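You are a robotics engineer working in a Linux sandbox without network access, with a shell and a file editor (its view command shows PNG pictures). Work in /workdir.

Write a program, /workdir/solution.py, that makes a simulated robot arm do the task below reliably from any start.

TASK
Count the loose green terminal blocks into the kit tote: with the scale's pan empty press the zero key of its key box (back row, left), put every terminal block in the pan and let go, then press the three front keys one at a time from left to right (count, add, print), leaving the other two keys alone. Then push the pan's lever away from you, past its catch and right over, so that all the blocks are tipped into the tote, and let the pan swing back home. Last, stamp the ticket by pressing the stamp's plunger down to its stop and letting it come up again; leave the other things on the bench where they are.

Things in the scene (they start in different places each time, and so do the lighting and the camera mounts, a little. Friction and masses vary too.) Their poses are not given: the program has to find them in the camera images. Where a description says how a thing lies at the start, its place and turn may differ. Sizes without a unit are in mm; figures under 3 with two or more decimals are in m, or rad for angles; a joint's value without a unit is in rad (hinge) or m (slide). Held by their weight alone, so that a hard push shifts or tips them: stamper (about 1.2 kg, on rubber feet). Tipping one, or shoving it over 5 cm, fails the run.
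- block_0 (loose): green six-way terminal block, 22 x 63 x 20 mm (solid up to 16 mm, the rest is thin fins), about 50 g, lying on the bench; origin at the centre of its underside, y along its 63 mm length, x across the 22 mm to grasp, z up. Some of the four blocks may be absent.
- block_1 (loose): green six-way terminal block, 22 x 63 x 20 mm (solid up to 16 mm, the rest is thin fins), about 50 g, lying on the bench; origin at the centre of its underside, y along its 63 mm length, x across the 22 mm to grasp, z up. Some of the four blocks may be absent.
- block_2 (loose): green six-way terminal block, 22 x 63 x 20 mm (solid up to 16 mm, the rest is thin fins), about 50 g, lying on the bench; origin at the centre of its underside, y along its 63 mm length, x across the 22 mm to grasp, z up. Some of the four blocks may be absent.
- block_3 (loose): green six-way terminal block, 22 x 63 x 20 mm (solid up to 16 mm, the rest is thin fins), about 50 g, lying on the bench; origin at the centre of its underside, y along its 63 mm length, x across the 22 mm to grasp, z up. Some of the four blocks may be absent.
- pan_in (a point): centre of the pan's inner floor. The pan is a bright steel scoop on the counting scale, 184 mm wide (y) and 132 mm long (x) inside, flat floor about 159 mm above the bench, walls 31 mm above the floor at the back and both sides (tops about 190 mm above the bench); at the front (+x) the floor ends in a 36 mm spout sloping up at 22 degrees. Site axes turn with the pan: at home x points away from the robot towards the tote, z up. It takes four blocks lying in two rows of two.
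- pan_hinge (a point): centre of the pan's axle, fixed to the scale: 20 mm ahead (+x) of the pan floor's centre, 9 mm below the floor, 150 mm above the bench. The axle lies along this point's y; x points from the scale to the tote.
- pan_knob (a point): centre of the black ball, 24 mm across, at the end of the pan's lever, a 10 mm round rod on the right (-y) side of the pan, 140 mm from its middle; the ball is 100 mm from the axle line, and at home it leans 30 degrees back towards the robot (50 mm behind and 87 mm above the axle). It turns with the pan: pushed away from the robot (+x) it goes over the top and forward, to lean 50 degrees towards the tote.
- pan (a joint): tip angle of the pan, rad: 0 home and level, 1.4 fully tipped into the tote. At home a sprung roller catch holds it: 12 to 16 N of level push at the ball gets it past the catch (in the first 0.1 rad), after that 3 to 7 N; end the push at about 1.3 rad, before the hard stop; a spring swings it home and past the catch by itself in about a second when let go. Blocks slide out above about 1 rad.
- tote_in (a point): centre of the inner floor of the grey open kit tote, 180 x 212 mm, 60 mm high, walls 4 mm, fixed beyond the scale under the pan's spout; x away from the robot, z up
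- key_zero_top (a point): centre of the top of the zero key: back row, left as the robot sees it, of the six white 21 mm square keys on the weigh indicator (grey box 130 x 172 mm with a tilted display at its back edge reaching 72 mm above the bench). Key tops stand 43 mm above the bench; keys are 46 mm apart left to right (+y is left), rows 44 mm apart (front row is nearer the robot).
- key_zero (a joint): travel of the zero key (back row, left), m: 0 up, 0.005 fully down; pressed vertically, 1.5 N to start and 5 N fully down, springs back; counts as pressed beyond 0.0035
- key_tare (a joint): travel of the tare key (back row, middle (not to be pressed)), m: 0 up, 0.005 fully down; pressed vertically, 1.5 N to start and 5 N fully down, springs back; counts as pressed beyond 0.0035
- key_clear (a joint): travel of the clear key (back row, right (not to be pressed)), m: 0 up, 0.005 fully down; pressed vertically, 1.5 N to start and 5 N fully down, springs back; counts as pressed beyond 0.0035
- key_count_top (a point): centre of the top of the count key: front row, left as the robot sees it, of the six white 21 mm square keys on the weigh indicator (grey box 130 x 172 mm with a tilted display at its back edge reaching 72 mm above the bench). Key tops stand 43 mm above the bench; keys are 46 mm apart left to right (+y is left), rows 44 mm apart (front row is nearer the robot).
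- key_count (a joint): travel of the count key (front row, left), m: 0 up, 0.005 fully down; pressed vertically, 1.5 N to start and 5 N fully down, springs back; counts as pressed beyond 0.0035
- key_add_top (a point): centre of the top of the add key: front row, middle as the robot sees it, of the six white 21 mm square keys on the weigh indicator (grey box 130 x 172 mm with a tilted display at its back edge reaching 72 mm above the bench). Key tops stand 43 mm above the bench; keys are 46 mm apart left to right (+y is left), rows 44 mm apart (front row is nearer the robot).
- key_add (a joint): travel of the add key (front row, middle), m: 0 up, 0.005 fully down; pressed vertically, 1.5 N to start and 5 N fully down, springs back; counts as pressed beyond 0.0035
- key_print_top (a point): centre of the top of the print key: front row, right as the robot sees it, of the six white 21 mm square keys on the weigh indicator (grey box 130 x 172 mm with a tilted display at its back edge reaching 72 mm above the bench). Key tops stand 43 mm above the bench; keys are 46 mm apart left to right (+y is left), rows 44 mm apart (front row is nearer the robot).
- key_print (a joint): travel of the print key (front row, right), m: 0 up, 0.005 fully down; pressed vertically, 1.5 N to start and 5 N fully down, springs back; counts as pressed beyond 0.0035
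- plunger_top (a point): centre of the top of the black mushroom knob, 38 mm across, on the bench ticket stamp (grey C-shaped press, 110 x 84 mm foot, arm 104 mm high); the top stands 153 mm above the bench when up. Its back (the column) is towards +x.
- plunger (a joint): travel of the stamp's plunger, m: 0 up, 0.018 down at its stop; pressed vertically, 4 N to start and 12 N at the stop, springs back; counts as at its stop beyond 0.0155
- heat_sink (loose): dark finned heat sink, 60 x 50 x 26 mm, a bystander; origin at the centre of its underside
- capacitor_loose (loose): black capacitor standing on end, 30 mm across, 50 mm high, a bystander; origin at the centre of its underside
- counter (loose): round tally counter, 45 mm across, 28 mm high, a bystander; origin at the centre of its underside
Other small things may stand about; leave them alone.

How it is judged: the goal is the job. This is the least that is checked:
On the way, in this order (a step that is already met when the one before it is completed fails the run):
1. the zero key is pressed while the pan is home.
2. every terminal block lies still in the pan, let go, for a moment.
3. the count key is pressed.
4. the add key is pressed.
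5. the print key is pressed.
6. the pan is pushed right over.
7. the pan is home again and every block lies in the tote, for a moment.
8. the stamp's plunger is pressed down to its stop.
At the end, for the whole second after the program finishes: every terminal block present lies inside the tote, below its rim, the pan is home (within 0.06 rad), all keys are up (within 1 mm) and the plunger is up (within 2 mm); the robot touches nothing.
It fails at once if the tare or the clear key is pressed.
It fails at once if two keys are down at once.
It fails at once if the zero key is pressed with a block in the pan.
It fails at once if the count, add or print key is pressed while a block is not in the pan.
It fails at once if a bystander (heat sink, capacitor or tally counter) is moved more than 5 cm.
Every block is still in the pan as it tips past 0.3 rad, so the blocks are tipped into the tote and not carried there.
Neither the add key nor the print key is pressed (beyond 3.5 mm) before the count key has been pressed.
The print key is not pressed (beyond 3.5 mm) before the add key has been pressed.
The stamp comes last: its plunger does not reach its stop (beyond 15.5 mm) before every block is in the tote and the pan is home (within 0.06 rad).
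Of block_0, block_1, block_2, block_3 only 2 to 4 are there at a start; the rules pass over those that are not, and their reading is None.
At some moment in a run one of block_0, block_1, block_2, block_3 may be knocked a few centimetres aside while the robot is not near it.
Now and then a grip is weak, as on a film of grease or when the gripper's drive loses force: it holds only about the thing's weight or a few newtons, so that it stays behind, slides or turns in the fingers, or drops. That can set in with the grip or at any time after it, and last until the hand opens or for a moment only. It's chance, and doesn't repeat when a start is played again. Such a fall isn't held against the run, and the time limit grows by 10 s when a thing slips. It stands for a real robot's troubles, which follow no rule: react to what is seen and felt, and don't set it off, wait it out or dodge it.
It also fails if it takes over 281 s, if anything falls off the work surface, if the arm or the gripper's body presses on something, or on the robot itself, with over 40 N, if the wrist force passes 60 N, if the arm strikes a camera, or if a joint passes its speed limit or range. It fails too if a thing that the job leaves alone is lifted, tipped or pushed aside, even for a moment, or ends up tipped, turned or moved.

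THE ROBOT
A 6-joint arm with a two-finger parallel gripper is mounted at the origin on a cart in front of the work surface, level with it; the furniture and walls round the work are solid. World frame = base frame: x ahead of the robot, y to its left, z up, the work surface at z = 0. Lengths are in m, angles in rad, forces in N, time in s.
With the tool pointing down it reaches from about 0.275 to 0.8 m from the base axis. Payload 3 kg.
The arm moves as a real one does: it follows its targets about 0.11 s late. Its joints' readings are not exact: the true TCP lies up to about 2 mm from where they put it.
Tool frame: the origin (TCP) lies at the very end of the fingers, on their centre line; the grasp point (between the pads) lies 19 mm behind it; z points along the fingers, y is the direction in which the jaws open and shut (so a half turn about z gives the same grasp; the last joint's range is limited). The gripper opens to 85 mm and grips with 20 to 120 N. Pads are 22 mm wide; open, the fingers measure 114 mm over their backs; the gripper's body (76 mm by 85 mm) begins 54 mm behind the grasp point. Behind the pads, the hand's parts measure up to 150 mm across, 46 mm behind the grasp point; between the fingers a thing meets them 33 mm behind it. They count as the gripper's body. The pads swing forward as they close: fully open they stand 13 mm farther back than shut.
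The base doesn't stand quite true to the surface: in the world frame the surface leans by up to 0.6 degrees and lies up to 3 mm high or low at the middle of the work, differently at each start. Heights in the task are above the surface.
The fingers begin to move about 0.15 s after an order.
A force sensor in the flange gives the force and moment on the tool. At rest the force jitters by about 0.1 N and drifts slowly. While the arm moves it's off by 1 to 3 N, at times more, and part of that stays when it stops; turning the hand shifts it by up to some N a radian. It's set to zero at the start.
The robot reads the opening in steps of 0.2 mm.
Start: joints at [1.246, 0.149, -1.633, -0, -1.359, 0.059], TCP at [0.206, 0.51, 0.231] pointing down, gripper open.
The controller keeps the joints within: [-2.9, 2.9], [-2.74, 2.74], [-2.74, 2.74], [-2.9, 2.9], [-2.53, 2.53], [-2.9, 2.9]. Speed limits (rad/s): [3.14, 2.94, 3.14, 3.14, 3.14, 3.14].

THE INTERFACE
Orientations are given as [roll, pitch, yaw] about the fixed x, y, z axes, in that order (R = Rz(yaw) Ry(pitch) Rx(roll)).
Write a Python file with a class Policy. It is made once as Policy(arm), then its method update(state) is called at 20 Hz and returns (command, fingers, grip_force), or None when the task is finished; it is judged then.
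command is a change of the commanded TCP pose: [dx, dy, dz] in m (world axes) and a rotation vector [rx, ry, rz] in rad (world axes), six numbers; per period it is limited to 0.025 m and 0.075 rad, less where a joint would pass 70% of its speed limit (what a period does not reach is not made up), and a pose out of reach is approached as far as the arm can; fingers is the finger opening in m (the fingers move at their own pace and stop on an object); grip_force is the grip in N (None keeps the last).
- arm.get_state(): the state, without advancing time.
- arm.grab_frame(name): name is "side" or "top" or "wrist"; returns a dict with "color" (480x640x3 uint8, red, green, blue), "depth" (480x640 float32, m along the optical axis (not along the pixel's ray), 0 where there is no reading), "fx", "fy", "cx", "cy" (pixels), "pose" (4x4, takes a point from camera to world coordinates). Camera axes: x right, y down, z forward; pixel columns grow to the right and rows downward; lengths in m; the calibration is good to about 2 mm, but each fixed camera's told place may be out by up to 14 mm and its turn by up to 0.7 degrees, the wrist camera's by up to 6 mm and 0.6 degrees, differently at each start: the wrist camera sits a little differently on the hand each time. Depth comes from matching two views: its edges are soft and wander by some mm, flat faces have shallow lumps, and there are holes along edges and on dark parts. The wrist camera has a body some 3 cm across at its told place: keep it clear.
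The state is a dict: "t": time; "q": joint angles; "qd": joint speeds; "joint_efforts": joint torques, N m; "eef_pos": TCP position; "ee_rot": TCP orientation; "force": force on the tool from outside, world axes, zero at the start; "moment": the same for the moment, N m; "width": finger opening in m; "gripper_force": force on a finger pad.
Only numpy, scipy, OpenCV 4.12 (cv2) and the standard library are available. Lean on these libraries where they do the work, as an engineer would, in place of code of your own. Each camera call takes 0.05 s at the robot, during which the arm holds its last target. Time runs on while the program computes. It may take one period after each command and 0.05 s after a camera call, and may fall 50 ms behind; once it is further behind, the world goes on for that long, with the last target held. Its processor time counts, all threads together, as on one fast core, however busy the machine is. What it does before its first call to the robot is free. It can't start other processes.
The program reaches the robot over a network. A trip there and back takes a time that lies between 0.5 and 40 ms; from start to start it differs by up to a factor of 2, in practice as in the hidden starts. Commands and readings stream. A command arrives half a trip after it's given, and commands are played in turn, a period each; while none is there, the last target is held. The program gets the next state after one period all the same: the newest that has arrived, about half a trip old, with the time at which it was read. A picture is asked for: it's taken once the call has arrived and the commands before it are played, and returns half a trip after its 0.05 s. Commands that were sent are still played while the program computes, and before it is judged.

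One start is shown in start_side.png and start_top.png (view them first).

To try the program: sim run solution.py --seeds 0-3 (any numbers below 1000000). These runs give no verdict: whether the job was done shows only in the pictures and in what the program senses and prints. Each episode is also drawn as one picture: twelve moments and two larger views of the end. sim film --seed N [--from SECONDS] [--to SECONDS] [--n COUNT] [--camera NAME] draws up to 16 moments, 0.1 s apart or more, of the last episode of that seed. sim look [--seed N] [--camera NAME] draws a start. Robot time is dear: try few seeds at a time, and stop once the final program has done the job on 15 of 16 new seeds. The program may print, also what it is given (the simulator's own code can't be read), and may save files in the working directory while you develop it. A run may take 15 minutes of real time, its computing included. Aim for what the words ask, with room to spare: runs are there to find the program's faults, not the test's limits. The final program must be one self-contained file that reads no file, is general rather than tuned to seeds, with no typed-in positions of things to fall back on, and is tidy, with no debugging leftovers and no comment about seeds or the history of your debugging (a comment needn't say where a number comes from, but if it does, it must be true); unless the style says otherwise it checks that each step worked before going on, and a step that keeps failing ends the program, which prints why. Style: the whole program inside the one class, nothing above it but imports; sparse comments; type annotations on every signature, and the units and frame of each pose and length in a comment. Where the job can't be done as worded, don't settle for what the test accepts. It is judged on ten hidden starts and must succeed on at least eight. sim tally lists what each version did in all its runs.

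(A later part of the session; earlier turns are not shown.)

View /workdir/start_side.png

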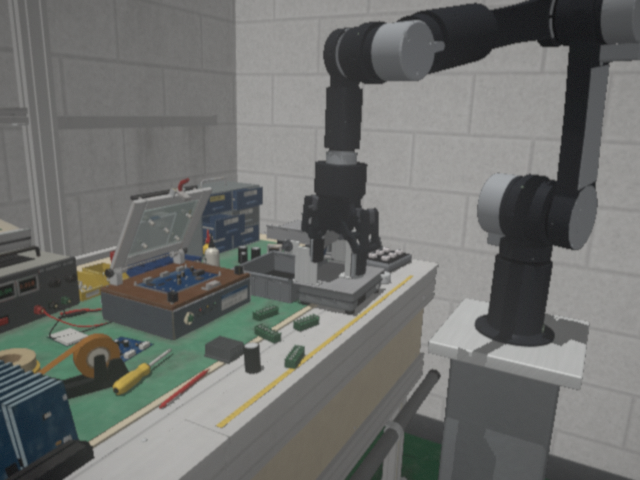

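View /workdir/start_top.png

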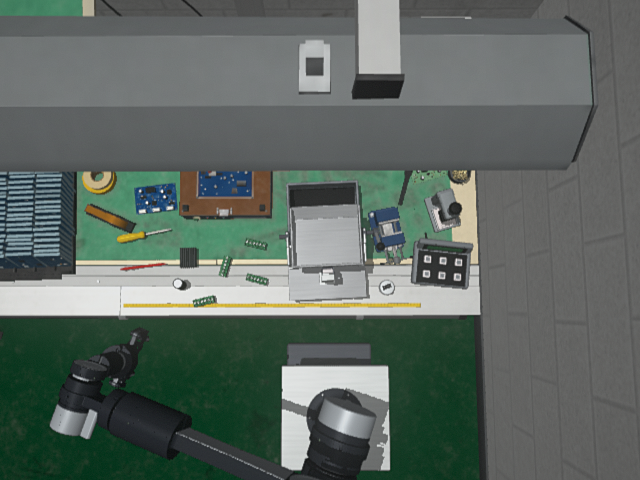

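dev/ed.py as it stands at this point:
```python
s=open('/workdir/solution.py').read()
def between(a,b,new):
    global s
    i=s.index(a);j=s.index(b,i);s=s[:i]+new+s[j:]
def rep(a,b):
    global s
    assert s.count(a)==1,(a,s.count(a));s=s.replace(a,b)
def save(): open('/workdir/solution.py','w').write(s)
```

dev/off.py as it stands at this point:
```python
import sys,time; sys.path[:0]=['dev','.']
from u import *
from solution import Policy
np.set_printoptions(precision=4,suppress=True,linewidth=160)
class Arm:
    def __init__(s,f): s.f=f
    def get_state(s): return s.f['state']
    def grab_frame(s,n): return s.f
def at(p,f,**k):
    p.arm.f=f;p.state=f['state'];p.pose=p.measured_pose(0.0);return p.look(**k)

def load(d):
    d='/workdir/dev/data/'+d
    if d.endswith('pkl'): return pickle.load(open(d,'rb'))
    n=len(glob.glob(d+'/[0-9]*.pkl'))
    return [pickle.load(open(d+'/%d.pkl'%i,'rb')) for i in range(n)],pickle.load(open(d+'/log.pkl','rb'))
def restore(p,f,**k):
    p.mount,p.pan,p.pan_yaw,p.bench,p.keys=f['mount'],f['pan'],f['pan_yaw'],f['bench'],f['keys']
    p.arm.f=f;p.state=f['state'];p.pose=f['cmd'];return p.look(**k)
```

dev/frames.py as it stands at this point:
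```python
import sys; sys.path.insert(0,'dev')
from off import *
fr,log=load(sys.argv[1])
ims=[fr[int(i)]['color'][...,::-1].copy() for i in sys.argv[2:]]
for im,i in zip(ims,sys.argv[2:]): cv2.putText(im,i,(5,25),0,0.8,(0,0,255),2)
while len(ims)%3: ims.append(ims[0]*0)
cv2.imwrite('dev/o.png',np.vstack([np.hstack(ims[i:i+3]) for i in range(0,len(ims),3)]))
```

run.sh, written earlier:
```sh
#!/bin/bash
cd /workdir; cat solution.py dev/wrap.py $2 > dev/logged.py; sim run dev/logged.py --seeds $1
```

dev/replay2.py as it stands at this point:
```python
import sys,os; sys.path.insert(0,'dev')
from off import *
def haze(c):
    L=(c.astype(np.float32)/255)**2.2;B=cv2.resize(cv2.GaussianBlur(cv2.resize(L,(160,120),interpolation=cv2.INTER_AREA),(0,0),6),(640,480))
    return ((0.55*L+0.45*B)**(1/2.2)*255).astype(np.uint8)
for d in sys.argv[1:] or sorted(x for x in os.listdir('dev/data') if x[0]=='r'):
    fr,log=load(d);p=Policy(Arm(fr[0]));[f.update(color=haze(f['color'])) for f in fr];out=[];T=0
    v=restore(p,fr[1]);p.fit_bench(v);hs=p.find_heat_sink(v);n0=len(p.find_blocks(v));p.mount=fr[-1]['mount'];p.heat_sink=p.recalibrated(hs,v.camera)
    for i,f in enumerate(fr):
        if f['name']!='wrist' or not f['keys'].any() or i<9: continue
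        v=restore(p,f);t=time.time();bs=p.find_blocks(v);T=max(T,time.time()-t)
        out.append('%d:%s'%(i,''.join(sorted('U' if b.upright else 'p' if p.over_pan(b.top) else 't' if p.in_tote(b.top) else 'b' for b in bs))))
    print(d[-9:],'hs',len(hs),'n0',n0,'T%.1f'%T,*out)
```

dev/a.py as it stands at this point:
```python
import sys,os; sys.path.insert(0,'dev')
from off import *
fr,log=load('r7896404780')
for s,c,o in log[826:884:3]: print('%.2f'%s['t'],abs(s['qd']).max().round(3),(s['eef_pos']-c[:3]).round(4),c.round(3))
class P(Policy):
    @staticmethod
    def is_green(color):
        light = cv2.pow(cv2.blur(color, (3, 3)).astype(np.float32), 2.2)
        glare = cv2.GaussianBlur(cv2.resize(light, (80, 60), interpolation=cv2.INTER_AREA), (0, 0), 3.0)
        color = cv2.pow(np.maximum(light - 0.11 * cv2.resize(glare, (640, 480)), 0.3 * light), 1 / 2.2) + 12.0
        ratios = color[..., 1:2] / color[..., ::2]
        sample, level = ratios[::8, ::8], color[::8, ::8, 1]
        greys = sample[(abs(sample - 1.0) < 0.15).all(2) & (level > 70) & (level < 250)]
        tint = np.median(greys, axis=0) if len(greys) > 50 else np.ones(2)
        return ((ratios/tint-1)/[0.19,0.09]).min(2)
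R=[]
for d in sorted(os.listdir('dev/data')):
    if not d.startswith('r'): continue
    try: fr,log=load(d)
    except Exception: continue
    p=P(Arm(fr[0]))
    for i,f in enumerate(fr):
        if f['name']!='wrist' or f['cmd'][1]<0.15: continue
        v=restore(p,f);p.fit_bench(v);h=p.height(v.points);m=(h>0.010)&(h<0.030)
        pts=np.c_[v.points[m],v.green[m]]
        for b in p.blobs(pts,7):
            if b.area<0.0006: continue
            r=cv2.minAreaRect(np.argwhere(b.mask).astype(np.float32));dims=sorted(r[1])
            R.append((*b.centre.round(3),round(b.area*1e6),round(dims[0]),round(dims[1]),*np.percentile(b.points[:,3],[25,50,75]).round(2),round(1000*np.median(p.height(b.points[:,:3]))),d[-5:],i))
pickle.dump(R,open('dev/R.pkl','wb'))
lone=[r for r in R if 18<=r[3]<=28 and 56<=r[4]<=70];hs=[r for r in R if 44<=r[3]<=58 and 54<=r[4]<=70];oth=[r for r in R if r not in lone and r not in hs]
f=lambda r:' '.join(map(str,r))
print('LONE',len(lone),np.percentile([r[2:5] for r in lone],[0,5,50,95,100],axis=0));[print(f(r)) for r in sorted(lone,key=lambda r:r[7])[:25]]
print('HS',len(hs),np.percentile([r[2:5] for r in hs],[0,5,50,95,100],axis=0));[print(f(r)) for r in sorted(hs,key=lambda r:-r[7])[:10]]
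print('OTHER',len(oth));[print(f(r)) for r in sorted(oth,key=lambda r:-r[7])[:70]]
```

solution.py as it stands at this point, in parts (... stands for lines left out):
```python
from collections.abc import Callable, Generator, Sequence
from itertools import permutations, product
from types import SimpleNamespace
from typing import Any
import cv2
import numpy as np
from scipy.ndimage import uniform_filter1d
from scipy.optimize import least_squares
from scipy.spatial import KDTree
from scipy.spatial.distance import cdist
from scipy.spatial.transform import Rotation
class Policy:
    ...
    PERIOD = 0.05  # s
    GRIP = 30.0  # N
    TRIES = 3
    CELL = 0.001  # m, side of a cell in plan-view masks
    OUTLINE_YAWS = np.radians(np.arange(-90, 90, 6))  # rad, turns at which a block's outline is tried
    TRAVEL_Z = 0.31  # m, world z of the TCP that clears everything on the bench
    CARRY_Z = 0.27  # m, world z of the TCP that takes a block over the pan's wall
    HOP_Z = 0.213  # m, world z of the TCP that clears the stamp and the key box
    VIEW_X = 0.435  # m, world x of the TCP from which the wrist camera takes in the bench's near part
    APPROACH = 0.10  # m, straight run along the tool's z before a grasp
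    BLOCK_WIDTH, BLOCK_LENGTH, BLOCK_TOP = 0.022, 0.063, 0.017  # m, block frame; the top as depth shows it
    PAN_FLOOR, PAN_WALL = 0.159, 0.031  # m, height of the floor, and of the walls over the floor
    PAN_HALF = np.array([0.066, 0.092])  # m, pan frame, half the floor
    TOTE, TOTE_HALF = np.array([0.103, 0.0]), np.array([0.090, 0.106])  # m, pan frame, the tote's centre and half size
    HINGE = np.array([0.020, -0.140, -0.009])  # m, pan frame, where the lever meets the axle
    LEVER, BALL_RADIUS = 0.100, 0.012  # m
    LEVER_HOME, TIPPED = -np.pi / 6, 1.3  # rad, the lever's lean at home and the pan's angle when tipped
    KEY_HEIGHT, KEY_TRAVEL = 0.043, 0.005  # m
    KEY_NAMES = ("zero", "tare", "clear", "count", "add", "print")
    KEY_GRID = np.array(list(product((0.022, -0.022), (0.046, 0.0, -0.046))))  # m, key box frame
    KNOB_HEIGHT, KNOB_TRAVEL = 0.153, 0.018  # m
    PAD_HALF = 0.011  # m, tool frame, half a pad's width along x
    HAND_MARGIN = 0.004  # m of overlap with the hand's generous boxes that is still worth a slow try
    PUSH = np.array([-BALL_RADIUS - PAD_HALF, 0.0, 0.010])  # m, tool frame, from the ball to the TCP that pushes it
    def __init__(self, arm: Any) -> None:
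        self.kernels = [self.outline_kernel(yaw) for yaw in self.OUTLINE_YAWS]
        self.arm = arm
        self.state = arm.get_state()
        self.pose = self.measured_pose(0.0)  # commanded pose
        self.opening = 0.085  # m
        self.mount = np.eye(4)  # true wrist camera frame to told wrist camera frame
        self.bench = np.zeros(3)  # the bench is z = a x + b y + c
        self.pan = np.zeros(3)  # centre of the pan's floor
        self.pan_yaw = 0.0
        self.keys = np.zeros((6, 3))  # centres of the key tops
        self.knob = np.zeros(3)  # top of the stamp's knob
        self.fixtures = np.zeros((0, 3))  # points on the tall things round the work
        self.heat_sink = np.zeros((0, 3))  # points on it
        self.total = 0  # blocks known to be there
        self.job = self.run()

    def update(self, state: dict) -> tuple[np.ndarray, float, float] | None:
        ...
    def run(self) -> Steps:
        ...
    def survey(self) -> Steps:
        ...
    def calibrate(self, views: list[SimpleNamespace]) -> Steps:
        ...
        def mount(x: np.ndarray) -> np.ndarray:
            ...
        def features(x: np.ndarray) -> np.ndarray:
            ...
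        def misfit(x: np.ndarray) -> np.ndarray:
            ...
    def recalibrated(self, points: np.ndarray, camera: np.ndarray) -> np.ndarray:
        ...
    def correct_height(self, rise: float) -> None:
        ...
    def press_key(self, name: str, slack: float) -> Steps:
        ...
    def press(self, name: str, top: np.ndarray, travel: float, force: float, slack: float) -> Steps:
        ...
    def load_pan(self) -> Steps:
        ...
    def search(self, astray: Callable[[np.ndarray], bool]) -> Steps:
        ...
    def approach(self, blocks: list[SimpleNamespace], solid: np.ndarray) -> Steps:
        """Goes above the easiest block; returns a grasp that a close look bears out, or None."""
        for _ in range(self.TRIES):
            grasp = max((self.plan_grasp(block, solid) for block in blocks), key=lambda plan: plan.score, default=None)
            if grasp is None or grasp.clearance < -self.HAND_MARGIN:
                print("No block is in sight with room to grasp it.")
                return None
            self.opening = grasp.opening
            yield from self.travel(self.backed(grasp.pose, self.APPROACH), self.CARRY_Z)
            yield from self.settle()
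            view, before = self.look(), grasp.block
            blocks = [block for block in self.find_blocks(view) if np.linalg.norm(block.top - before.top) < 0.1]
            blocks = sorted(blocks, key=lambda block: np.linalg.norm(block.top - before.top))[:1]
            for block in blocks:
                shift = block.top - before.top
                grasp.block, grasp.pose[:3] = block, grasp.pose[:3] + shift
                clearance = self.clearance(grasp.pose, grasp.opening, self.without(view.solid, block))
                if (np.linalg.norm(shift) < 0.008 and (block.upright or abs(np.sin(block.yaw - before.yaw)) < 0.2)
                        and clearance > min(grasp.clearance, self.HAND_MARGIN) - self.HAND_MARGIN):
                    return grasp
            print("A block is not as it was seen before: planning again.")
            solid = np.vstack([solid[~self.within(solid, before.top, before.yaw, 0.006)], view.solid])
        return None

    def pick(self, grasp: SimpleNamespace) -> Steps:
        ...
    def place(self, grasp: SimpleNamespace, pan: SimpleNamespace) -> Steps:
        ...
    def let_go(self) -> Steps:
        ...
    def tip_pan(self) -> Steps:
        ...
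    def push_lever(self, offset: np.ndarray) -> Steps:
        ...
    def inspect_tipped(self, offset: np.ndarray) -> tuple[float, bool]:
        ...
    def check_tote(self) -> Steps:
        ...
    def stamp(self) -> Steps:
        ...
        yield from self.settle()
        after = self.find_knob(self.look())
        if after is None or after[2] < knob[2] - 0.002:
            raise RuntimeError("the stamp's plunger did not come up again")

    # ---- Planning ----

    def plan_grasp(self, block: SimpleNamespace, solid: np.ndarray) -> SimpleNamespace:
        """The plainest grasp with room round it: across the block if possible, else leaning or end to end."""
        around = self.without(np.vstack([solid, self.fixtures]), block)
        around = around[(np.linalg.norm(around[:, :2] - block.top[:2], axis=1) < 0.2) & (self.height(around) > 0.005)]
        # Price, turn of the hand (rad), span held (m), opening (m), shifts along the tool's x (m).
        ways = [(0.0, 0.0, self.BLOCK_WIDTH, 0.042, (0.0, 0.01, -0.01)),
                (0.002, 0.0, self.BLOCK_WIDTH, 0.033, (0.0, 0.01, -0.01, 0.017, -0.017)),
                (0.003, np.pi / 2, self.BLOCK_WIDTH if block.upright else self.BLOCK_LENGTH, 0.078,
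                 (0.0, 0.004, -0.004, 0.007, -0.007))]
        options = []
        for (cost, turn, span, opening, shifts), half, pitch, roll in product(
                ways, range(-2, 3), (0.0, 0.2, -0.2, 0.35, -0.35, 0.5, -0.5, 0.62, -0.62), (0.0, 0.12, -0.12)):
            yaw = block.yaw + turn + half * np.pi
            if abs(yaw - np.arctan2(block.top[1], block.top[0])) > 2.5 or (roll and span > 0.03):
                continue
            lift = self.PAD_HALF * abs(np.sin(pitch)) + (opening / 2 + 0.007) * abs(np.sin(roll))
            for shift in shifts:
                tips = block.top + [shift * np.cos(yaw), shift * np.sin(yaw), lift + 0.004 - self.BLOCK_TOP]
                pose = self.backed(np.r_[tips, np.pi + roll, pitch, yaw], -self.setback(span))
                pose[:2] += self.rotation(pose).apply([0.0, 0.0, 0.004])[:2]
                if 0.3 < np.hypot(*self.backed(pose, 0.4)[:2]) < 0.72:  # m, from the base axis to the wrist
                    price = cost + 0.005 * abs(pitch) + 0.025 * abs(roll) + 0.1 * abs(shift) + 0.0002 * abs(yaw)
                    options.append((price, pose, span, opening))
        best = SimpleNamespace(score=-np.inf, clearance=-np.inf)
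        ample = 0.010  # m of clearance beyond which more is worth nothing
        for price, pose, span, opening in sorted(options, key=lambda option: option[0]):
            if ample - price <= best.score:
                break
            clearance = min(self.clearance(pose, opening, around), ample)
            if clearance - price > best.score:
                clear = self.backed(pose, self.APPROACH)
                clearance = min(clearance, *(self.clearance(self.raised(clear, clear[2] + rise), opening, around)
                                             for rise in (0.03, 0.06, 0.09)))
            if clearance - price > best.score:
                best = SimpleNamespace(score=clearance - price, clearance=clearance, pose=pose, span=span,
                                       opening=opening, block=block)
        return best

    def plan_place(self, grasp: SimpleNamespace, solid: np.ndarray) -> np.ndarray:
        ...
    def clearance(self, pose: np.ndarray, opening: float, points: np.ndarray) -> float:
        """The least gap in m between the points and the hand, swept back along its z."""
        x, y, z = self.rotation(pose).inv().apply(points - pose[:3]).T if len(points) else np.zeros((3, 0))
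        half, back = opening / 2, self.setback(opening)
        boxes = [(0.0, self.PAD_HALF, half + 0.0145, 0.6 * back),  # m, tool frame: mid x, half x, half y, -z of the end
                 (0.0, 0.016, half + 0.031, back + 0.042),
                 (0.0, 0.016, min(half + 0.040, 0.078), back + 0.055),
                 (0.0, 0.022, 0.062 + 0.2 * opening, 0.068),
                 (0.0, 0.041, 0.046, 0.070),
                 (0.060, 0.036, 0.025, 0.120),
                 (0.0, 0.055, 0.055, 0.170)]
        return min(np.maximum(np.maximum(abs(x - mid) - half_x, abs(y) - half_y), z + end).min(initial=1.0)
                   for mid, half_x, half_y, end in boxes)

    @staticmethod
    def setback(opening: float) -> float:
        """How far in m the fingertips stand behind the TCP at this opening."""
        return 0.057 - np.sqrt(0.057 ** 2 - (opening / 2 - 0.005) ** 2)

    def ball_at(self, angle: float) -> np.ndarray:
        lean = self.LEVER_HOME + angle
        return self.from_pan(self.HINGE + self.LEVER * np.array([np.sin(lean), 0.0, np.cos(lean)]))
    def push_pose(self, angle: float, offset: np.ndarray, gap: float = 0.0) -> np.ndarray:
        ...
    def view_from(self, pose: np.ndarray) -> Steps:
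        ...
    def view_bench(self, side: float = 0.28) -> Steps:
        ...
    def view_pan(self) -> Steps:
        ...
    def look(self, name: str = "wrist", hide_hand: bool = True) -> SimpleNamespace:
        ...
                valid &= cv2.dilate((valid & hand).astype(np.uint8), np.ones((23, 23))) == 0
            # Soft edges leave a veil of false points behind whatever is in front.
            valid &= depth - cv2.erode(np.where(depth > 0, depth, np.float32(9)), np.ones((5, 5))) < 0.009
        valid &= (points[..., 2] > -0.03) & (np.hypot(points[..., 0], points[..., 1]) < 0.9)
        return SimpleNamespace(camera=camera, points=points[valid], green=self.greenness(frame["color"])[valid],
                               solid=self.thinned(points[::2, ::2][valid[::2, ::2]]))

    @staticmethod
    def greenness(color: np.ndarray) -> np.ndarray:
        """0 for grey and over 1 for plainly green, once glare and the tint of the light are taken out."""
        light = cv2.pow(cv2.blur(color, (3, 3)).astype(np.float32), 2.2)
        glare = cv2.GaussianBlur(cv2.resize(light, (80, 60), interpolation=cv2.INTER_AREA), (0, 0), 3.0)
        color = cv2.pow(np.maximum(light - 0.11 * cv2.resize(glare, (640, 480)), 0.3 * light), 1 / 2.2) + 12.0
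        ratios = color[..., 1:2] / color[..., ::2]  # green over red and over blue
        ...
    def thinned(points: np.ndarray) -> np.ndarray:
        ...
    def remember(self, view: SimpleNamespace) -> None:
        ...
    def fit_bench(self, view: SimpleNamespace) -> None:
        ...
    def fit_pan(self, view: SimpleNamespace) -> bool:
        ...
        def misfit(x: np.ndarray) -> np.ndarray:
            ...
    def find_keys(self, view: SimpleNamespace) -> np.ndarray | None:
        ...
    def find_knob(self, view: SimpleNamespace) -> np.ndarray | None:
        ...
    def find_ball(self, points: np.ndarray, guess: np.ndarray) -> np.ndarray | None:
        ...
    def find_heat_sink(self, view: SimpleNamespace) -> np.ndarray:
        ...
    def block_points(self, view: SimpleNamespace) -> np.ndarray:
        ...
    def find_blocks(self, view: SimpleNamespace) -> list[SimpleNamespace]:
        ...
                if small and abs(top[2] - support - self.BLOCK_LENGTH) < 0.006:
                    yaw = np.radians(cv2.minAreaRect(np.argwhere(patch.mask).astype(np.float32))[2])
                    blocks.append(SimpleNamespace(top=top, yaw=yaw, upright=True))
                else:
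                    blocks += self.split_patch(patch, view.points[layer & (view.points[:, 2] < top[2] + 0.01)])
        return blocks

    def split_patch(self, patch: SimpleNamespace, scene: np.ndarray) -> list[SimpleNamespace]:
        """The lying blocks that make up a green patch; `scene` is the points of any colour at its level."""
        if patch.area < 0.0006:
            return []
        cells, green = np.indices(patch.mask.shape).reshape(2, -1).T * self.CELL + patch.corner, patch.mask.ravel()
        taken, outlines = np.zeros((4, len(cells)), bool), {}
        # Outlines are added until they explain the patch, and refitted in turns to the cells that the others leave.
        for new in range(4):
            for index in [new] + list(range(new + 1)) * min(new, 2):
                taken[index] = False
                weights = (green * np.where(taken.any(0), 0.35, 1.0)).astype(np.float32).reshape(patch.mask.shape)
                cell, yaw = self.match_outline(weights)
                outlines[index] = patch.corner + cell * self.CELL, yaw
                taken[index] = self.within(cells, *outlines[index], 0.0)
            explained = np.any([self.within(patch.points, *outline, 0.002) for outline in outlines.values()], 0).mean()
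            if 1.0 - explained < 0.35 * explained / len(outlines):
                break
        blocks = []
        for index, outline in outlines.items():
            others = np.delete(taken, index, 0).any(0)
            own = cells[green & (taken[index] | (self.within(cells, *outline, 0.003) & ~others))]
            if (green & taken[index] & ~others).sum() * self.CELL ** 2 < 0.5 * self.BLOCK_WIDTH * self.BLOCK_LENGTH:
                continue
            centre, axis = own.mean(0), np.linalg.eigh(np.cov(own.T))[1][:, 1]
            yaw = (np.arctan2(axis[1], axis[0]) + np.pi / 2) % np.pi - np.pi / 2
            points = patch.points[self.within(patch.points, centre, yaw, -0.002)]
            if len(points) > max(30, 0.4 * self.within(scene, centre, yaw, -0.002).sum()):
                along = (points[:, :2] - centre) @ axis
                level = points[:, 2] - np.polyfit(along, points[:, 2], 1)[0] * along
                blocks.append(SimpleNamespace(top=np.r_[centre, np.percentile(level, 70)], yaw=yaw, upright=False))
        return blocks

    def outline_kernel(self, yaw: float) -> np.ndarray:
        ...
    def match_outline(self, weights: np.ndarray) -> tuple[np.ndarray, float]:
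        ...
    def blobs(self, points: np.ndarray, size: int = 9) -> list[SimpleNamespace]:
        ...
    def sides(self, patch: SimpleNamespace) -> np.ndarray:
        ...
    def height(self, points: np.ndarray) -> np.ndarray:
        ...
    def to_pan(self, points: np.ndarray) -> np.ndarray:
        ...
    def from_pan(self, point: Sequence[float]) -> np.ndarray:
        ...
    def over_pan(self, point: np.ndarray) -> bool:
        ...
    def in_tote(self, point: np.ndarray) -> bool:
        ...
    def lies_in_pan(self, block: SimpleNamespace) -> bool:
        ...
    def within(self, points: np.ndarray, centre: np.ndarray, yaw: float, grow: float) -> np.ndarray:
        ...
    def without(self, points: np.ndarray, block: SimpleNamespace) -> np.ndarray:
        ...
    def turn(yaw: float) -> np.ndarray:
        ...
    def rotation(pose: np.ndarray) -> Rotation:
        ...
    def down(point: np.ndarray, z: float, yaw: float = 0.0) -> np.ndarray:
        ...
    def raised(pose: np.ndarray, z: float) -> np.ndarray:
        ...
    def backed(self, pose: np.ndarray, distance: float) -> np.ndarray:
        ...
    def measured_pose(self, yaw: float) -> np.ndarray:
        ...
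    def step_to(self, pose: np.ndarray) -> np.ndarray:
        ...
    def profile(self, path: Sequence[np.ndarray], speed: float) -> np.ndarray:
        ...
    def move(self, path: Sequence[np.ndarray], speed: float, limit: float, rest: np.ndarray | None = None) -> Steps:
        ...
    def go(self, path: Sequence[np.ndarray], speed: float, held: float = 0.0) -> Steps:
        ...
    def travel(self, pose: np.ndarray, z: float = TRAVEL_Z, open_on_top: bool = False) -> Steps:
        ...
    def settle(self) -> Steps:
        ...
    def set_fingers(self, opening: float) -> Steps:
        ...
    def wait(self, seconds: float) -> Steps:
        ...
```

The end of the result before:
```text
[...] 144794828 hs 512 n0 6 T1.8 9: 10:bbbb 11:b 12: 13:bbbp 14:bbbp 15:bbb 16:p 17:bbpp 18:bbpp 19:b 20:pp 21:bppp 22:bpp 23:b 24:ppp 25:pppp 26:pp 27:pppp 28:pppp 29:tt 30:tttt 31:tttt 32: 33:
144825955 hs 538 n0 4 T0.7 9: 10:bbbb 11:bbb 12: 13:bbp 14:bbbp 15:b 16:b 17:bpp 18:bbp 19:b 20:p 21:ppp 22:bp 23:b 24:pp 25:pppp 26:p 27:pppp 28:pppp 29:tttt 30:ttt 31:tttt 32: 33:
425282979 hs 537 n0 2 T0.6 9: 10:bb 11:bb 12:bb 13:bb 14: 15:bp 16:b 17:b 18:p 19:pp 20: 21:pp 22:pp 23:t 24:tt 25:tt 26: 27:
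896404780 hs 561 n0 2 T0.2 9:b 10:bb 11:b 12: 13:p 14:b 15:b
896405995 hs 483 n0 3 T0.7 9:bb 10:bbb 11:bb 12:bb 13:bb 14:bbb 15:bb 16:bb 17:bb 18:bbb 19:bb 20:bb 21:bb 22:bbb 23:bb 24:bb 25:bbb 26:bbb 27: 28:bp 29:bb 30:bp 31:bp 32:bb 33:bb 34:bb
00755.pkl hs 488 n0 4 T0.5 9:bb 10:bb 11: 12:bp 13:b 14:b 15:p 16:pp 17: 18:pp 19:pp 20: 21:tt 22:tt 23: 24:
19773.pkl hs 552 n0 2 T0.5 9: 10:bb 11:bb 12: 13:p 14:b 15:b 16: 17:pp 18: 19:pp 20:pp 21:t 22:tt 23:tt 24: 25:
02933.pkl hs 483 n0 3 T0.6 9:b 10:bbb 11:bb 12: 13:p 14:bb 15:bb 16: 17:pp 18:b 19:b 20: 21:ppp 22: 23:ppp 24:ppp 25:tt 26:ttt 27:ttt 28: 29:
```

```bash
cd /workdir; python3 - <<'E'
import sys; sys.path.insert(0,'dev')
from ed import *
rep('''            blocks = [block for block in self.find_blocks(view) if np.linalg.norm(block.top - before.top) < 0.1]
            blocks = sorted(blocks, key=lambda block: np.linalg.norm(block.top - before.top))[:1]
''','''            blocks = self.find_again(view, before)
''')
rep('''    def split_patch(''','''    def find_again(self, view: SimpleNamespace, before: SimpleNamespace) -> list[SimpleNamespace]:
        """The block nearest to one seen before, if any; where colour fails, depth may show it still in place."""
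        found = sorted(self.find_blocks(view), key=lambda block: np.linalg.norm(block.top - before.top))[:1]
        distance = np.linalg.norm(found[0].top - before.top) if found else np.inf
        on_top = self.within(view.solid, before.top, before.yaw, 0.0) & (abs(view.solid[:, 2] - before.top[2]) < 0.005)
        covered = len(self.thinned(view.solid[on_top] * [1.0, 1.0, 0.0])) * 0.003 ** 2  # m2
        if distance > 0.02 and covered > 0.85 * self.BLOCK_WIDTH * self.BLOCK_LENGTH:
            return [before]
        return found if distance < 0.1 else []

    def split_patch(''')
save()
E
cat > dev/a.py <<'E'
import sys,os; sys.path.insert(0,'dev')
from off import *
exec(open('dev/replay2.py').read().split('for d in sys')[0])
for d,i in (('r7896404780',10),('r7896404780',14),('r5144794421',9),('r5144825955',10),('r4404203965',22)):
    fr,log=load(d);p=Policy(Arm(fr[0]));v=restore(p,fr[i]);bs=p.find_blocks(v)
    v=restore(p,fr[i+1]);out=[]
    for b in bs:
        on=p.within(v.solid,b.top,b.yaw,0)&(abs(v.solid[:,2]-b.top[2])<0.005);out.append(round(len(p.thinned(v.solid[on]*[1,1,0]))*9/1386,2))
    v.green[:]=-1;print(d,out,[len(p.find_again(v,b)) for b in bs])
E
python3 dev/a.py; awk 'length>120{print FILENAME": "FNR": "length}' solution.py; sim run solution.py --seeds 2000,2004,2005 | grep -v -e drawn -e printed:
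```

```text
r7896404780 [0.94, 0.0] [1, 0]
r7896404780 [1.05] [1]
r5144794421 [0.0, 1.02] [0, 1]
r5144825955 [0.0, 1.06, 1.04, 1.06] [0, 1, 1, 1]
r4404203965 [0.97] [1]
seed 2000: ran (137.05 s, 6.18 s of it while the program computed)
  peaks (forces smoothed over 0.04 s; joint_speed as a share of its limit): {'wrist_N': 24.77, 'joint_speed': 0.44}
    A block slipped out of the fingers: looking for it.
    Done: 3 blocks counted into the tote and the ticket stamped.
seed 2004: ran (105.77 s, 2.51 s of it while the program computed)
  peaks (forces smoothed over 0.04 s; joint_speed as a share of its limit): {'wrist_N': 24.22, 'joint_speed': 0.55}
    Done: 2 blocks counted into the tote and the ticket stamped.
seed 2005: ran (110.27 s, 2.92 s of it while the program computed)
  peaks (forces smoothed over 0.04 s; joint_speed as a share of its limit): {'wrist_N': 25.98, 'joint_speed': 0.47}
    A block is not as it was seen before: planning again.
    No block is in sight with room to grasp it.
    Done: 2 blocks counted into the tote and the ticket stamped.
3 run
```

```bash
cd /workdir; md5sum solution.py; sim run solution.py --seeds 3000-3007 | grep -v -e drawn -e printed:
```

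```text
ae3c8cb2b37742e34782dbf819c9277b  solution.py
seed 3000: ran (138.84 s, 4.98 s of it while the program computed)
  peaks (forces smoothed over 0.04 s; joint_speed as a share of its limit): {'wrist_N': 22.79, 'joint_speed': 0.49}
    A block slipped out of the fingers: looking for it.
    Done: 3 blocks counted into the tote and the ticket stamped.
seed 3001: ran (108.95 s, 3.19 s of it while the program computed)
  peaks (forces smoothed over 0.04 s; joint_speed as a share of its limit): {'wrist_N': 27.65, 'joint_speed': 0.53}
    Done: 2 blocks counted into the tote and the ticket stamped.
seed 3002: ran (130.39 s, 5.78 s of it while the program computed)
  peaks (forces smoothed over 0.04 s; joint_speed as a share of its limit): {'wrist_N': 23.44, 'joint_speed': 0.48}
    Done: 3 blocks counted into the tote and the ticket stamped.
seed 3003: ran (107.36 s, 2.72 s of it while the program computed)
  peaks (forces smoothed over 0.04 s; joint_speed as a share of its limit): {'wrist_N': 23.72, 'joint_speed': 0.48}
    Done: 2 blocks counted into the tote and the ticket stamped.
seed 3004: ran (128.67 s, 4.56 s of it while the program computed)
  peaks (forces smoothed over 0.04 s; joint_speed as a share of its limit): {'wrist_N': 27.37, 'joint_speed': 0.46}
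    Done: 3 blocks counted into the tote and the ticket stamped.
seed 3005: ran (109.68 s, 3.24 s of it while the program computed)
  peaks (forces smoothed over 0.04 s; joint_speed as a share of its limit): {'wrist_N': 24.67, 'joint_speed': 0.45}
    Done: 2 blocks counted into the tote and the ticket stamped.
seed 3006: ran (92.91 s, 5.88 s of it while the program computed)
  peaks (forces smoothed over 0.04 s; joint_speed as a share of its limit): {'wrist_N': 16.53, 'joint_speed': 0.42}
    No block is in sight with room to grasp it.
    No block is in sight with room to grasp it.
    No block is in sight with room to grasp it.
    No block is in sight with room to grasp it.
    No block is in sight with room to grasp it.
    No block is in sight with room to grasp it.
    Stopped: not every block could be found and put in the pan.
seed 3007: ran (110.82 s, 3.23 s of it while the program computed)
  peaks (forces smoothed over 0.04 s; joint_speed as a share of its limit): {'wrist_N': 25.02, 'joint_speed': 0.42}
    Done: 2 blocks counted into the tote and the ticket stamped.
8 run
```

```bash
cd /workdir; sed -i 's/s._n>=4/s._n>=1/' dev/cut.py; dev/run.sh 3006 dev/cut.py | tee dev/last.txt; d=$(grep -o 'r[0-9]\{9,\}' dev/last.txt); n=$(ls dev/data/$d | wc -l); python3 dev/frames.py $d 1 10 $((n-2))
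```

View /workdir/dev/o.png

```text
seed 3006: ran (87.99 s, 4.73 s of it while the program computed)
  peaks (forces smoothed over 0.04 s; joint_speed as a share of its limit): {'wrist_N': 14.65, 'joint_speed': 0.42}
  printed:
    /workdir/dev/data/r9455357509
    2.3 [f1] bench [[353.0, 271.0, 23.0], [495.0, 258.0, 22.0], [517.0, 383.0, 21.0], [548.0, 454.0, 21.0]]
    5.0 [f2] pan [0.5294 0.0455 0.1628] -0.024 []
    15.5 [f7] mount [2.0822 1.3681 0.4613] [ 0.0099 -0.0032 -0.0012] total 4
    22.2 [f7] zero key depth 7.4 yaw -0.00 clr 0.016
    25.3 [f9] pan [0.5304 0.0441 0.1598] -0.023 []
    27.3 [f10] bench [[357.0, 273.0, 19.0], [519.0, 383.0, 19.0], [556.0, 220.0, 19.0], [552.0, 454.0, 19.0]]
    27.3 [f10]    plan [0.3569 0.2728 0.0185] 0.78 [0.3569 0.2728 0.0052 3.1416 0.     0.7759] 0.042 0.0100
    27.3 [f10]    plan [0.5191 0.3828 0.0185] -0.27 [ 0.5191  0.3828  0.0052  3.1416  0.     -0.2657] 0.042 0.0100
    27.3 [f10]    plan [0.5564 0.2196 0.0187] 0.42 [0.5566 0.2191 0.0087 3.0216 0.     0.4224] 0.042 -0.0044
    27.3 [f10]    plan [0.5522 0.4542 0.0193] 1.28 [ 0.5609  0.4516  0.0021  3.1416 -0.2    -0.2879] 0.078 -0.0001
    33.0 [f11] pick True [ 0.5176  0.3834  0.0059  3.1416  0.     -0.2657] clr 0.0100 0.042 0.021018
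    39.9 [f12] place True [-0.027  -0.045   0.0047] [ 3.1416  0.     -1.5934] w 0.0210
    44.0 [f13] pan [0.5305 0.0445 0.1599] -0.022 [[-28.0, -47.0, 17.0]]
    46.0 [f14] bench [[355.0, 272.0, 18.0], [556.0, 220.0, 18.0], [552.0, 454.0, 20.0]]
    46.0 [f14]    plan [0.3554 0.2716 0.0185] 0.76 [0.3554 0.2716 0.0052 3.1416 0.     0.764 ] 0.042 0.0100
    46.0 [f14]    plan [0.5559 0.2197 0.0183] 0.40 [0.5561 0.2192 0.0084 3.0216 0.     0.3955] 0.042 -0.0060
    46.0 [f14]    plan [0.5516 0.4542 0.0196] 1.30 [ 0.5604  0.4518  0.0024  3.1416 -0.2    -0.2747] 0.078 -0.0007
    51.6 [f15] pick True [0.3565 0.2715 0.0053 3.1416 0.     0.764 ] clr 0.0100 0.042 0.021018
    59.5 [f16] place True [-0.027   0.045   0.0047] [3.1416 0.     1.5491] w 0.0218
    63.6 [f17] pan [0.5305 0.0444 0.1599] -0.021 [[-28.0, -47.0, 17.0], [-28.0, 50.0, 18.0]]
    65.8 [f18] bench [[555.0, 219.0, 18.0], [552.0, 454.0, 19.0]]
    65.8 [f18]    plan [0.5552 0.2189 0.0185] 0.39 [0.5554 0.2184 0.0085 3.0216 0.     0.3892] 0.042 -0.0074
    65.8 [f18]    plan [0.5516 0.4542 0.0194] 1.29 [ 0.5603  0.4517  0.0021  3.1416 -0.2    -0.2782] 0.078 -0.0002
    73.3 [f19] pick True [ 0.5604  0.4513  0.0018  3.1416 -0.2    -0.2782] clr -0.0002 0.078 0.061008
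    80.6 [f20] place True [ 0.0361 -0.03    0.0008] [ 3.1416 -0.2    -0.0208] w 0.0610
    83.5 [f21] pan [0.5305 0.0447 0.1599] -0.016 [[-28.0, -47.0, 17.0], [-28.0, 50.0, 18.0], [27.0, -30.0, 17.0]]
    85.7 [f22] bench [[556.0, 220.0, 19.0]]
    85.7 [f22]    plan [0.5565 0.2196 0.0185] 0.41 [0.5567 0.2192 0.0085 3.0216 0.     0.4086] 0.042 -0.0051
    No block is in sight with room to grasp it.
    Stopped: cut.
seed 3006 drawn, picture: /workdir/pics/film_48_3006.png
1 run
```

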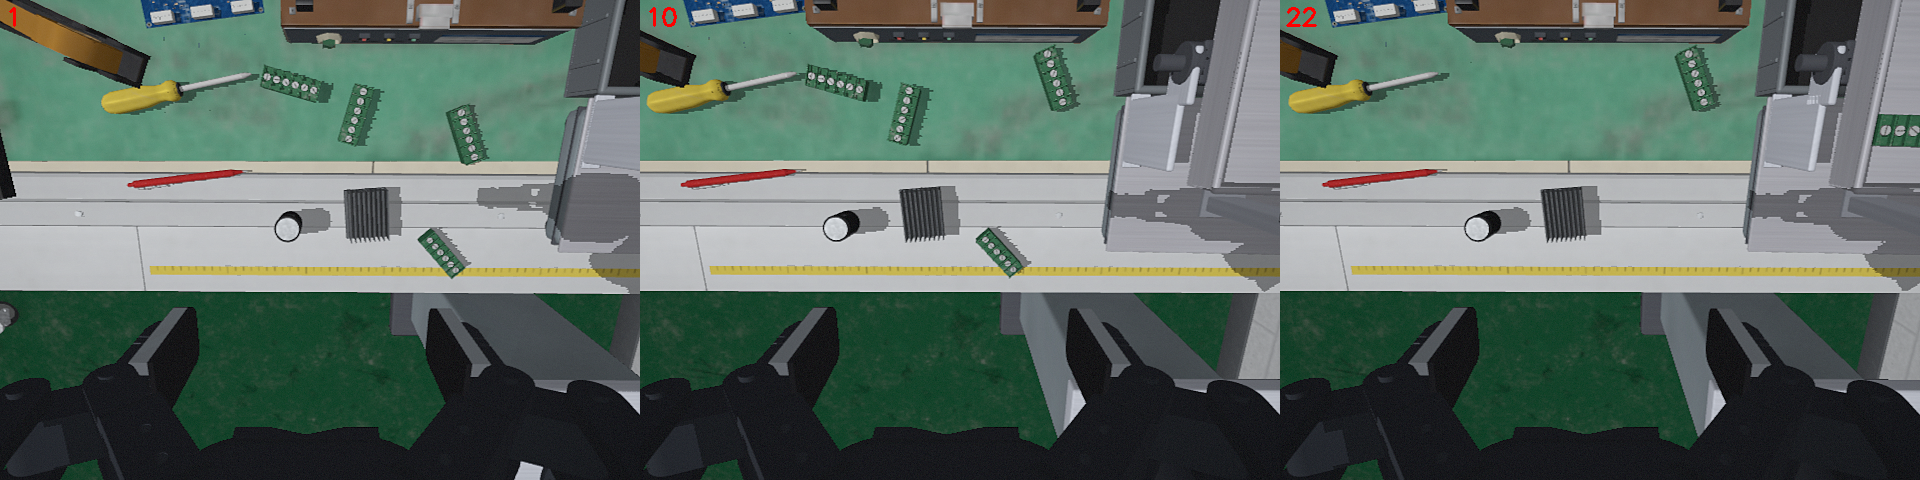

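```bash
cd /workdir; cp solution.py dev/v3.py; python3 - <<'E'
import sys; sys.path.insert(0,'dev')
from ed import *
between('    def plan_grasp','        best = SimpleNamespace(score=-np.inf','''    def grasp_styles(self) -> np.ndarray:
        """Ways to hold a block, cheapest first, as rows of price, span, opening, shift, turn, pitch and roll.

        The span held and the opening are in m; the hand is turned from the block's length by the turn (rad),
        and stands the shift (m) from its centre along the block, or across it when it is held end to end.
        """
        def both(*values: float) -> list[float]:
            return [0.0, *values, *(-value for value in values)]

        pitches, styles = both(0.2, 0.35, 0.5, 0.62), []
        for price, span, opening, shifts, skews, rolls in (
                (0.0, self.BLOCK_WIDTH, 0.042, both(0.01, 0.02), both(0.3), both(0.12)),
                (0.002, self.BLOCK_WIDTH, 0.033, both(0.01, 0.02), both(), both(0.12, 0.24)),
                (0.003, self.BLOCK_LENGTH, 0.078, both(0.004, 0.007), both(), both())):
            for shift, skew, pitch, roll, half in product(shifts, skews, pitches, rolls, (0.0, np.pi)):
                extra = 0.12 * abs(shift) + 0.012 * abs(skew) + 0.005 * abs(pitch) + 0.025 * abs(roll)
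                turn = half + skew + (np.pi / 2 if span == self.BLOCK_LENGTH else 0.0)
                styles.append((price + extra, span, opening, shift, turn, pitch, roll))
        return np.array(sorted(styles))

    def plan_grasp(self, block: SimpleNamespace, solid: np.ndarray) -> SimpleNamespace:
        """The plainest grasp with room round it: across the block if possible, else leaning or end to end."""
        around = self.without(np.vstack([solid, self.fixtures]), block)
        around = around[(np.linalg.norm(around[:, :2] - block.top[:2], axis=1) < 0.2) & (self.height(around) > 0.005)]
        bearing = np.arctan2(block.top[1], block.top[0])
        best = SimpleNamespace(score=-np.inf, clearance=-np.inf)
        ample = 0.010  # m of clearance beyond which more is worth nothing
        for price, span, opening, shift, turn, pitch, roll in self.styles:
            if ample - price <= best.score:
                break
            yaw = (block.yaw + turn - bearing + np.pi) % (2 * np.pi) - np.pi + bearing
            price += 0.0002 * abs(yaw)
            lengthwise = span == self.BLOCK_LENGTH
            if abs(yaw - bearing) > 2.5 or (block.upright and (lengthwise or shift)):
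                continue
            lift = self.PAD_HALF * abs(np.sin(pitch)) + (opening / 2 + 0.007) * abs(np.sin(roll))
            tips = block.top + [*(shift * self.turn(block.yaw)[:, int(lengthwise)]), lift + 0.004 - self.BLOCK_TOP]
            pose = self.backed(np.r_[tips, np.pi + roll, pitch, yaw], -self.setback(span))
            pose[:2] += self.rotation(pose).apply([0.0, 0.0, 0.004])[:2]
            if not 0.3 < np.hypot(*self.backed(pose, 0.4)[:2]) < 0.72:  # m, from the base axis to the wrist
                continue
@@''')
between('@@','            if clearance - price > best.score:\n                clear =','''            clearance = min(self.clearance(pose, opening, around[::12]), ample)  # a quick bound first
            if clearance - price > best.score:
                clearance = min(self.clearance(pose, opening, around), ample)
''')
between('        boxes = [(0.0, self.PAD_HALF','    @staticmethod\n    def setback','''        # Pads, links, knuckles, body, camera and wrist in m, tool frame: mid x, half x, half y, rounding, -z of the end.
        boxes = np.array([(0.0, self.PAD_HALF, half + 0.0145, 0.0, 0.6 * back),
                          (0.0, 0.016, half + 0.031, 0.0, back + 0.042),
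                          (0.0, 0.016, min(half + 0.040, 0.078), 0.0, back + 0.055),
                          (0.0, 0.021, 0.062 + 0.2 * opening, 0.0, 0.068),
                          (0.0, 0.041, 0.046, 0.02, 0.070),
                          (0.060, 0.036, 0.025, 0.0, 0.120),
                          (0.0, 0.055, 0.055, 0.05, 0.170)], np.float32)
        mid, half_x, half_y, rounding, end = boxes.T[..., None]
        out_x, out_y = abs(x - mid) - half_x + rounding, abs(y) - half_y + rounding
        aside = np.hypot(np.maximum(out_x, 0), np.maximum(out_y, 0)) + np.minimum(np.maximum(out_x, out_y), 0) - rounding
        return float(np.maximum(aside, z + end).min(initial=1.0))

''')
rep('''        x, y, z = self.rotation(pose).inv().apply(points - pose[:3]).T if len(points) else np.zeros((3, 0))
''','''        x, y, z = ((points - pose[:3]) @ self.rotation(pose).as_matrix()).T.astype(np.float32, order="C")
''')
rep('''        self.arm = arm
''','''        self.styles = self.grasp_styles()
        self.arm = arm
''')
save()
E
cat > dev/a.py <<'E'
import sys; sys.path[:0]=['dev']
from off import *
from types import SimpleNamespace as N
import v3
fr,log=load('r9455357509')
for cls in (v3.Policy,Policy):
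    p=cls(Arm(fr[0]))
    for i in (9,10,13,14,17,18,21,22):
        v=restore(p,fr[i]);p.fit_bench(v);v.blocks=p.find_blocks(v);p.remember(v)
        if i in (14,22):
            for b in v.blocks:
                if b.top[2]<0.1: t=time.time();g=p.plan_grasp(b,v.solid);print(b.top,round(b.yaw,2),g.pose,g.opening,round(g.clearance,4),round(time.time()-t,2))
    solid=v.solid[~p.within(v.solid,v.blocks[0].top,v.blocks[0].yaw,0.01)];J=solid[(p.height(solid)>0.03)&(abs(solid[:,1]-0.3)<0.05)&(solid[:,0]>0.55)];xj=np.percentile(J[:,0],2);print('jig',xj,len(p.styles) if cls is Policy else '')
    for gx,gy in ((0.002,0.002),(0.002,0.025),(0.025,0.002),(0.02,0.02),(0.002,0.06),(0.002,0.15),(0.02,0.15),(0.06,0.002),(0.1,0.002)):
        row=[];t0=time.time()
        for a in np.radians([0,20,45,70,90,110,135,160]):
            t=np.array([xj-gx-0.0315*abs(np.cos(a))-0.011*abs(np.sin(a)),p.pan[1]+0.113+gy+0.0315*abs(np.sin(a))+0.011*abs(np.cos(a)),0]);t[2]-=p.height(t)-0.017
            g=p.plan_grasp(N(top=t,yaw=(a+np.pi/2)%np.pi-np.pi/2,upright=False),solid);row.append('%5.1f%s'%(g.clearance*1000,'L' if g.span>0.03 else 'A'))
        print(gx,gy,*row,round((time.time()-t0)/8,2))
E
python3 dev/a.py
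```

```text
[0.3554 0.2716 0.0185] 0.76 [0.3554 0.2716 0.0052 3.1416 0.     0.764 ] 0.042 0.01 0.03
[0.5559 0.2197 0.0183] 0.4 [0.5561 0.2192 0.0084 3.0216 0.     0.3955] 0.042 -0.006 0.15
[0.5516 0.4542 0.0196] 1.3 [ 0.5604  0.4518  0.0024  3.1416 -0.2    -0.2747] 0.078 -0.0007 0.06
[0.5565 0.2196 0.0185] 0.41 [0.5567 0.2192 0.0085 3.0216 0.     0.4086] 0.042 -0.0051 0.15
jig 0.5891916 
0.002 0.002 -17.8L -16.7A  -2.2L -13.5A -15.9A  -7.2A   7.0A -17.1L 0.24
0.002 0.025 -14.1A  -9.2A  -1.7L  -3.2L -16.6A  -7.2A  10.0A   1.4A 0.22
0.025 0.002 -16.9L  -1.6L  -1.4L  -7.8A -12.1A   8.2A  10.0A  -5.2A 0.25
0.02 0.02 -15.8L  -4.9L   8.5L  -5.7A -11.5A   1.5A  10.0A   0.4A 0.22
0.002 0.06   8.8A   4.3A  -2.3A  10.0L  10.0L  -6.0L   7.8A   9.6A 0.18
0.002 0.15  10.0A  10.0A  10.0A   4.9L  10.0L  10.0L   8.8A  10.0A 0.09
0.02 0.15  10.0A  10.0A  10.0A  10.0L  10.0L  10.0L  10.0A  10.0A 0.06
0.06 0.002  10.0L   8.6L   4.5A   8.1A  10.0A  10.0A   9.4A   2.1L 0.15
0.1 0.002  10.0L   8.5L   8.8A  10.0A  10.0A  10.0A  10.0A   8.7L 0.12
[0.3554 0.2716 0.0185] 0.76 [0.3554 0.2716 0.0052 3.1416 0.     0.764 ] 0.042 0.01 0.01
[0.5559 0.2197 0.0183] 0.4 [ 0.5764  0.2271  0.0137  3.0216 -0.5     0.0955] 0.042 0.0042 0.14
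[0.5516 0.4542 0.0196] 1.3 [ 0.548   0.4368  0.0161  3.0216 -0.62    0.9961] 0.042 0.0092 0.11
[0.5565 0.2196 0.0185] 0.41 [0.5567 0.2192 0.0085 3.0216 0.     0.4086] 0.042 -0.0041 0.13
jig 0.5891916 1350
0.002 0.002 -17.8L -16.7A  -2.2L -13.5A -16.4A   3.6A   9.3A  -1.0A 0.24
0.002 0.025 -13.4A  -9.2A  -1.7L  -3.2L -16.6A   2.6A  10.0A   8.0A 0.22
0.025 0.002 -16.9L  -1.6L   3.0A  -0.1A  -2.5A  10.0A  10.0A   2.5A 0.27
0.02 0.02  -8.3A   0.9A  10.0L  -0.6A  -6.0A  10.0A  10.0A   9.6A 0.25
0.002 0.06   8.8A   8.4A   7.0A  10.0L  10.0L  -6.0L  10.0A  10.0A 0.11
0.002 0.15  10.0A  10.0A  10.0A   5.6L  10.0L  10.0L  10.0A  10.0A 0.06
0.02 0.15  10.0A  10.0A   9.5A   9.8L  10.0L  10.0L  10.0A  10.0A 0.03
0.06 0.002  10.0L   9.0L  10.0A  10.0A  10.0A   9.3A   9.8A   3.4L 0.12
0.1 0.002  10.0L   8.8L  10.0A  10.0A  10.0A  10.0A  10.0A   9.8L 0.08
```

```bash
cd /workdir; cat > dev/a.py <<'E'
import sys; sys.path[:0]=['dev']
from off import *
fr,log=load('r9455357509')
p=Policy(Arm(fr[0]))
for i in (9,10,13,14,17,18,21,22):
    v=restore(p,fr[i]);p.fit_bench(v);v.blocks=p.find_blocks(v);p.remember(v)
b=v.blocks[0];A=p.without(np.vstack([v.solid,p.fixtures]),b);A=A[(np.linalg.norm(A[:,:2]-b.top[:2],axis=1)<0.16)&(p.height(A)>0.005)]
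for pose in (np.array([0.5764,0.2271,0.0137,3.0216,-0.5,0.0955]),np.array([0.5567,0.2192,0.0085,3.0216,0.,0.4086]),np.array([0.539,0.212,0.0137,2.9,-0.2,0.41])):
    c=np.array([p.clearance(pose,0.042,a[None]) for a in A]);k=np.argsort(c)[:6];print(np.c_[A[k],p.rotation(pose).inv().apply(A[k]-pose[:3]),c[k]])
A=A[np.argsort(A[:,2])];im=np.zeros((960,960,3),np.uint8)
for q,c in zip(A,cm(A[:,2:3],0,0.2,np.ones((len(A),1),bool))[:,0]): cv2.circle(im,(int(480-(q[1]-b.top[1])*3000),int(480-(q[0]-b.top[0])*3000)),2,c.tolist(),-1)
cv2.circle(im,(480,480),5,(255,255,255),-1);cv2.imwrite('dev/o.png',im)
E
python3 dev/a.py
```

View /workdir/dev/o.png

```text
[[ 0.5257  0.1566  0.0731 -0.0217  0.0744 -0.0711  0.004 ]
 [ 0.529   0.1563  0.0665 -0.022   0.0742 -0.0638  0.0042]
 [ 0.5288  0.1561  0.0707 -0.0202  0.0748 -0.0675  0.0044]
 [ 0.5269  0.1561  0.0713 -0.0216  0.0748 -0.0689  0.0044]
 [ 0.5239  0.1566  0.0736 -0.0231  0.0744 -0.0725  0.0045]
 [ 0.5307  0.1555  0.0688 -0.0195  0.0752 -0.0649  0.0048]]
[[ 0.5578  0.1743  0.145  -0.0169  0.0577 -0.1305 -0.0041]
 [ 0.5584  0.1723  0.1525 -0.017   0.0607 -0.1378 -0.004 ]
 [ 0.5582  0.1725  0.1532 -0.0172  0.0605 -0.1385 -0.0038]
 [ 0.5577  0.173   0.1441 -0.0174  0.0587 -0.1295 -0.0036]
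 [ 0.5579  0.1724  0.1499 -0.0175  0.06   -0.1352 -0.0035]
 [ 0.5574  0.1735  0.146  -0.0175  0.0584 -0.1315 -0.0035]]
[[ 0.5274  0.1555  0.0951 -0.0163  0.0665 -0.0726 -0.0039]
 [ 0.5256  0.156   0.0969 -0.0174  0.0658 -0.0748 -0.0036]
 [ 0.5276  0.1551  0.0951 -0.0163  0.0669 -0.0725 -0.0035]
 [ 0.5236  0.1556  0.1044 -0.0179  0.0672 -0.0825 -0.0031]
 [ 0.5272  0.1552  0.0985 -0.0159  0.0675 -0.0758 -0.0029]
 [ 0.5273  0.1554  0.0997 -0.0155  0.0676 -0.077  -0.0028]]
```

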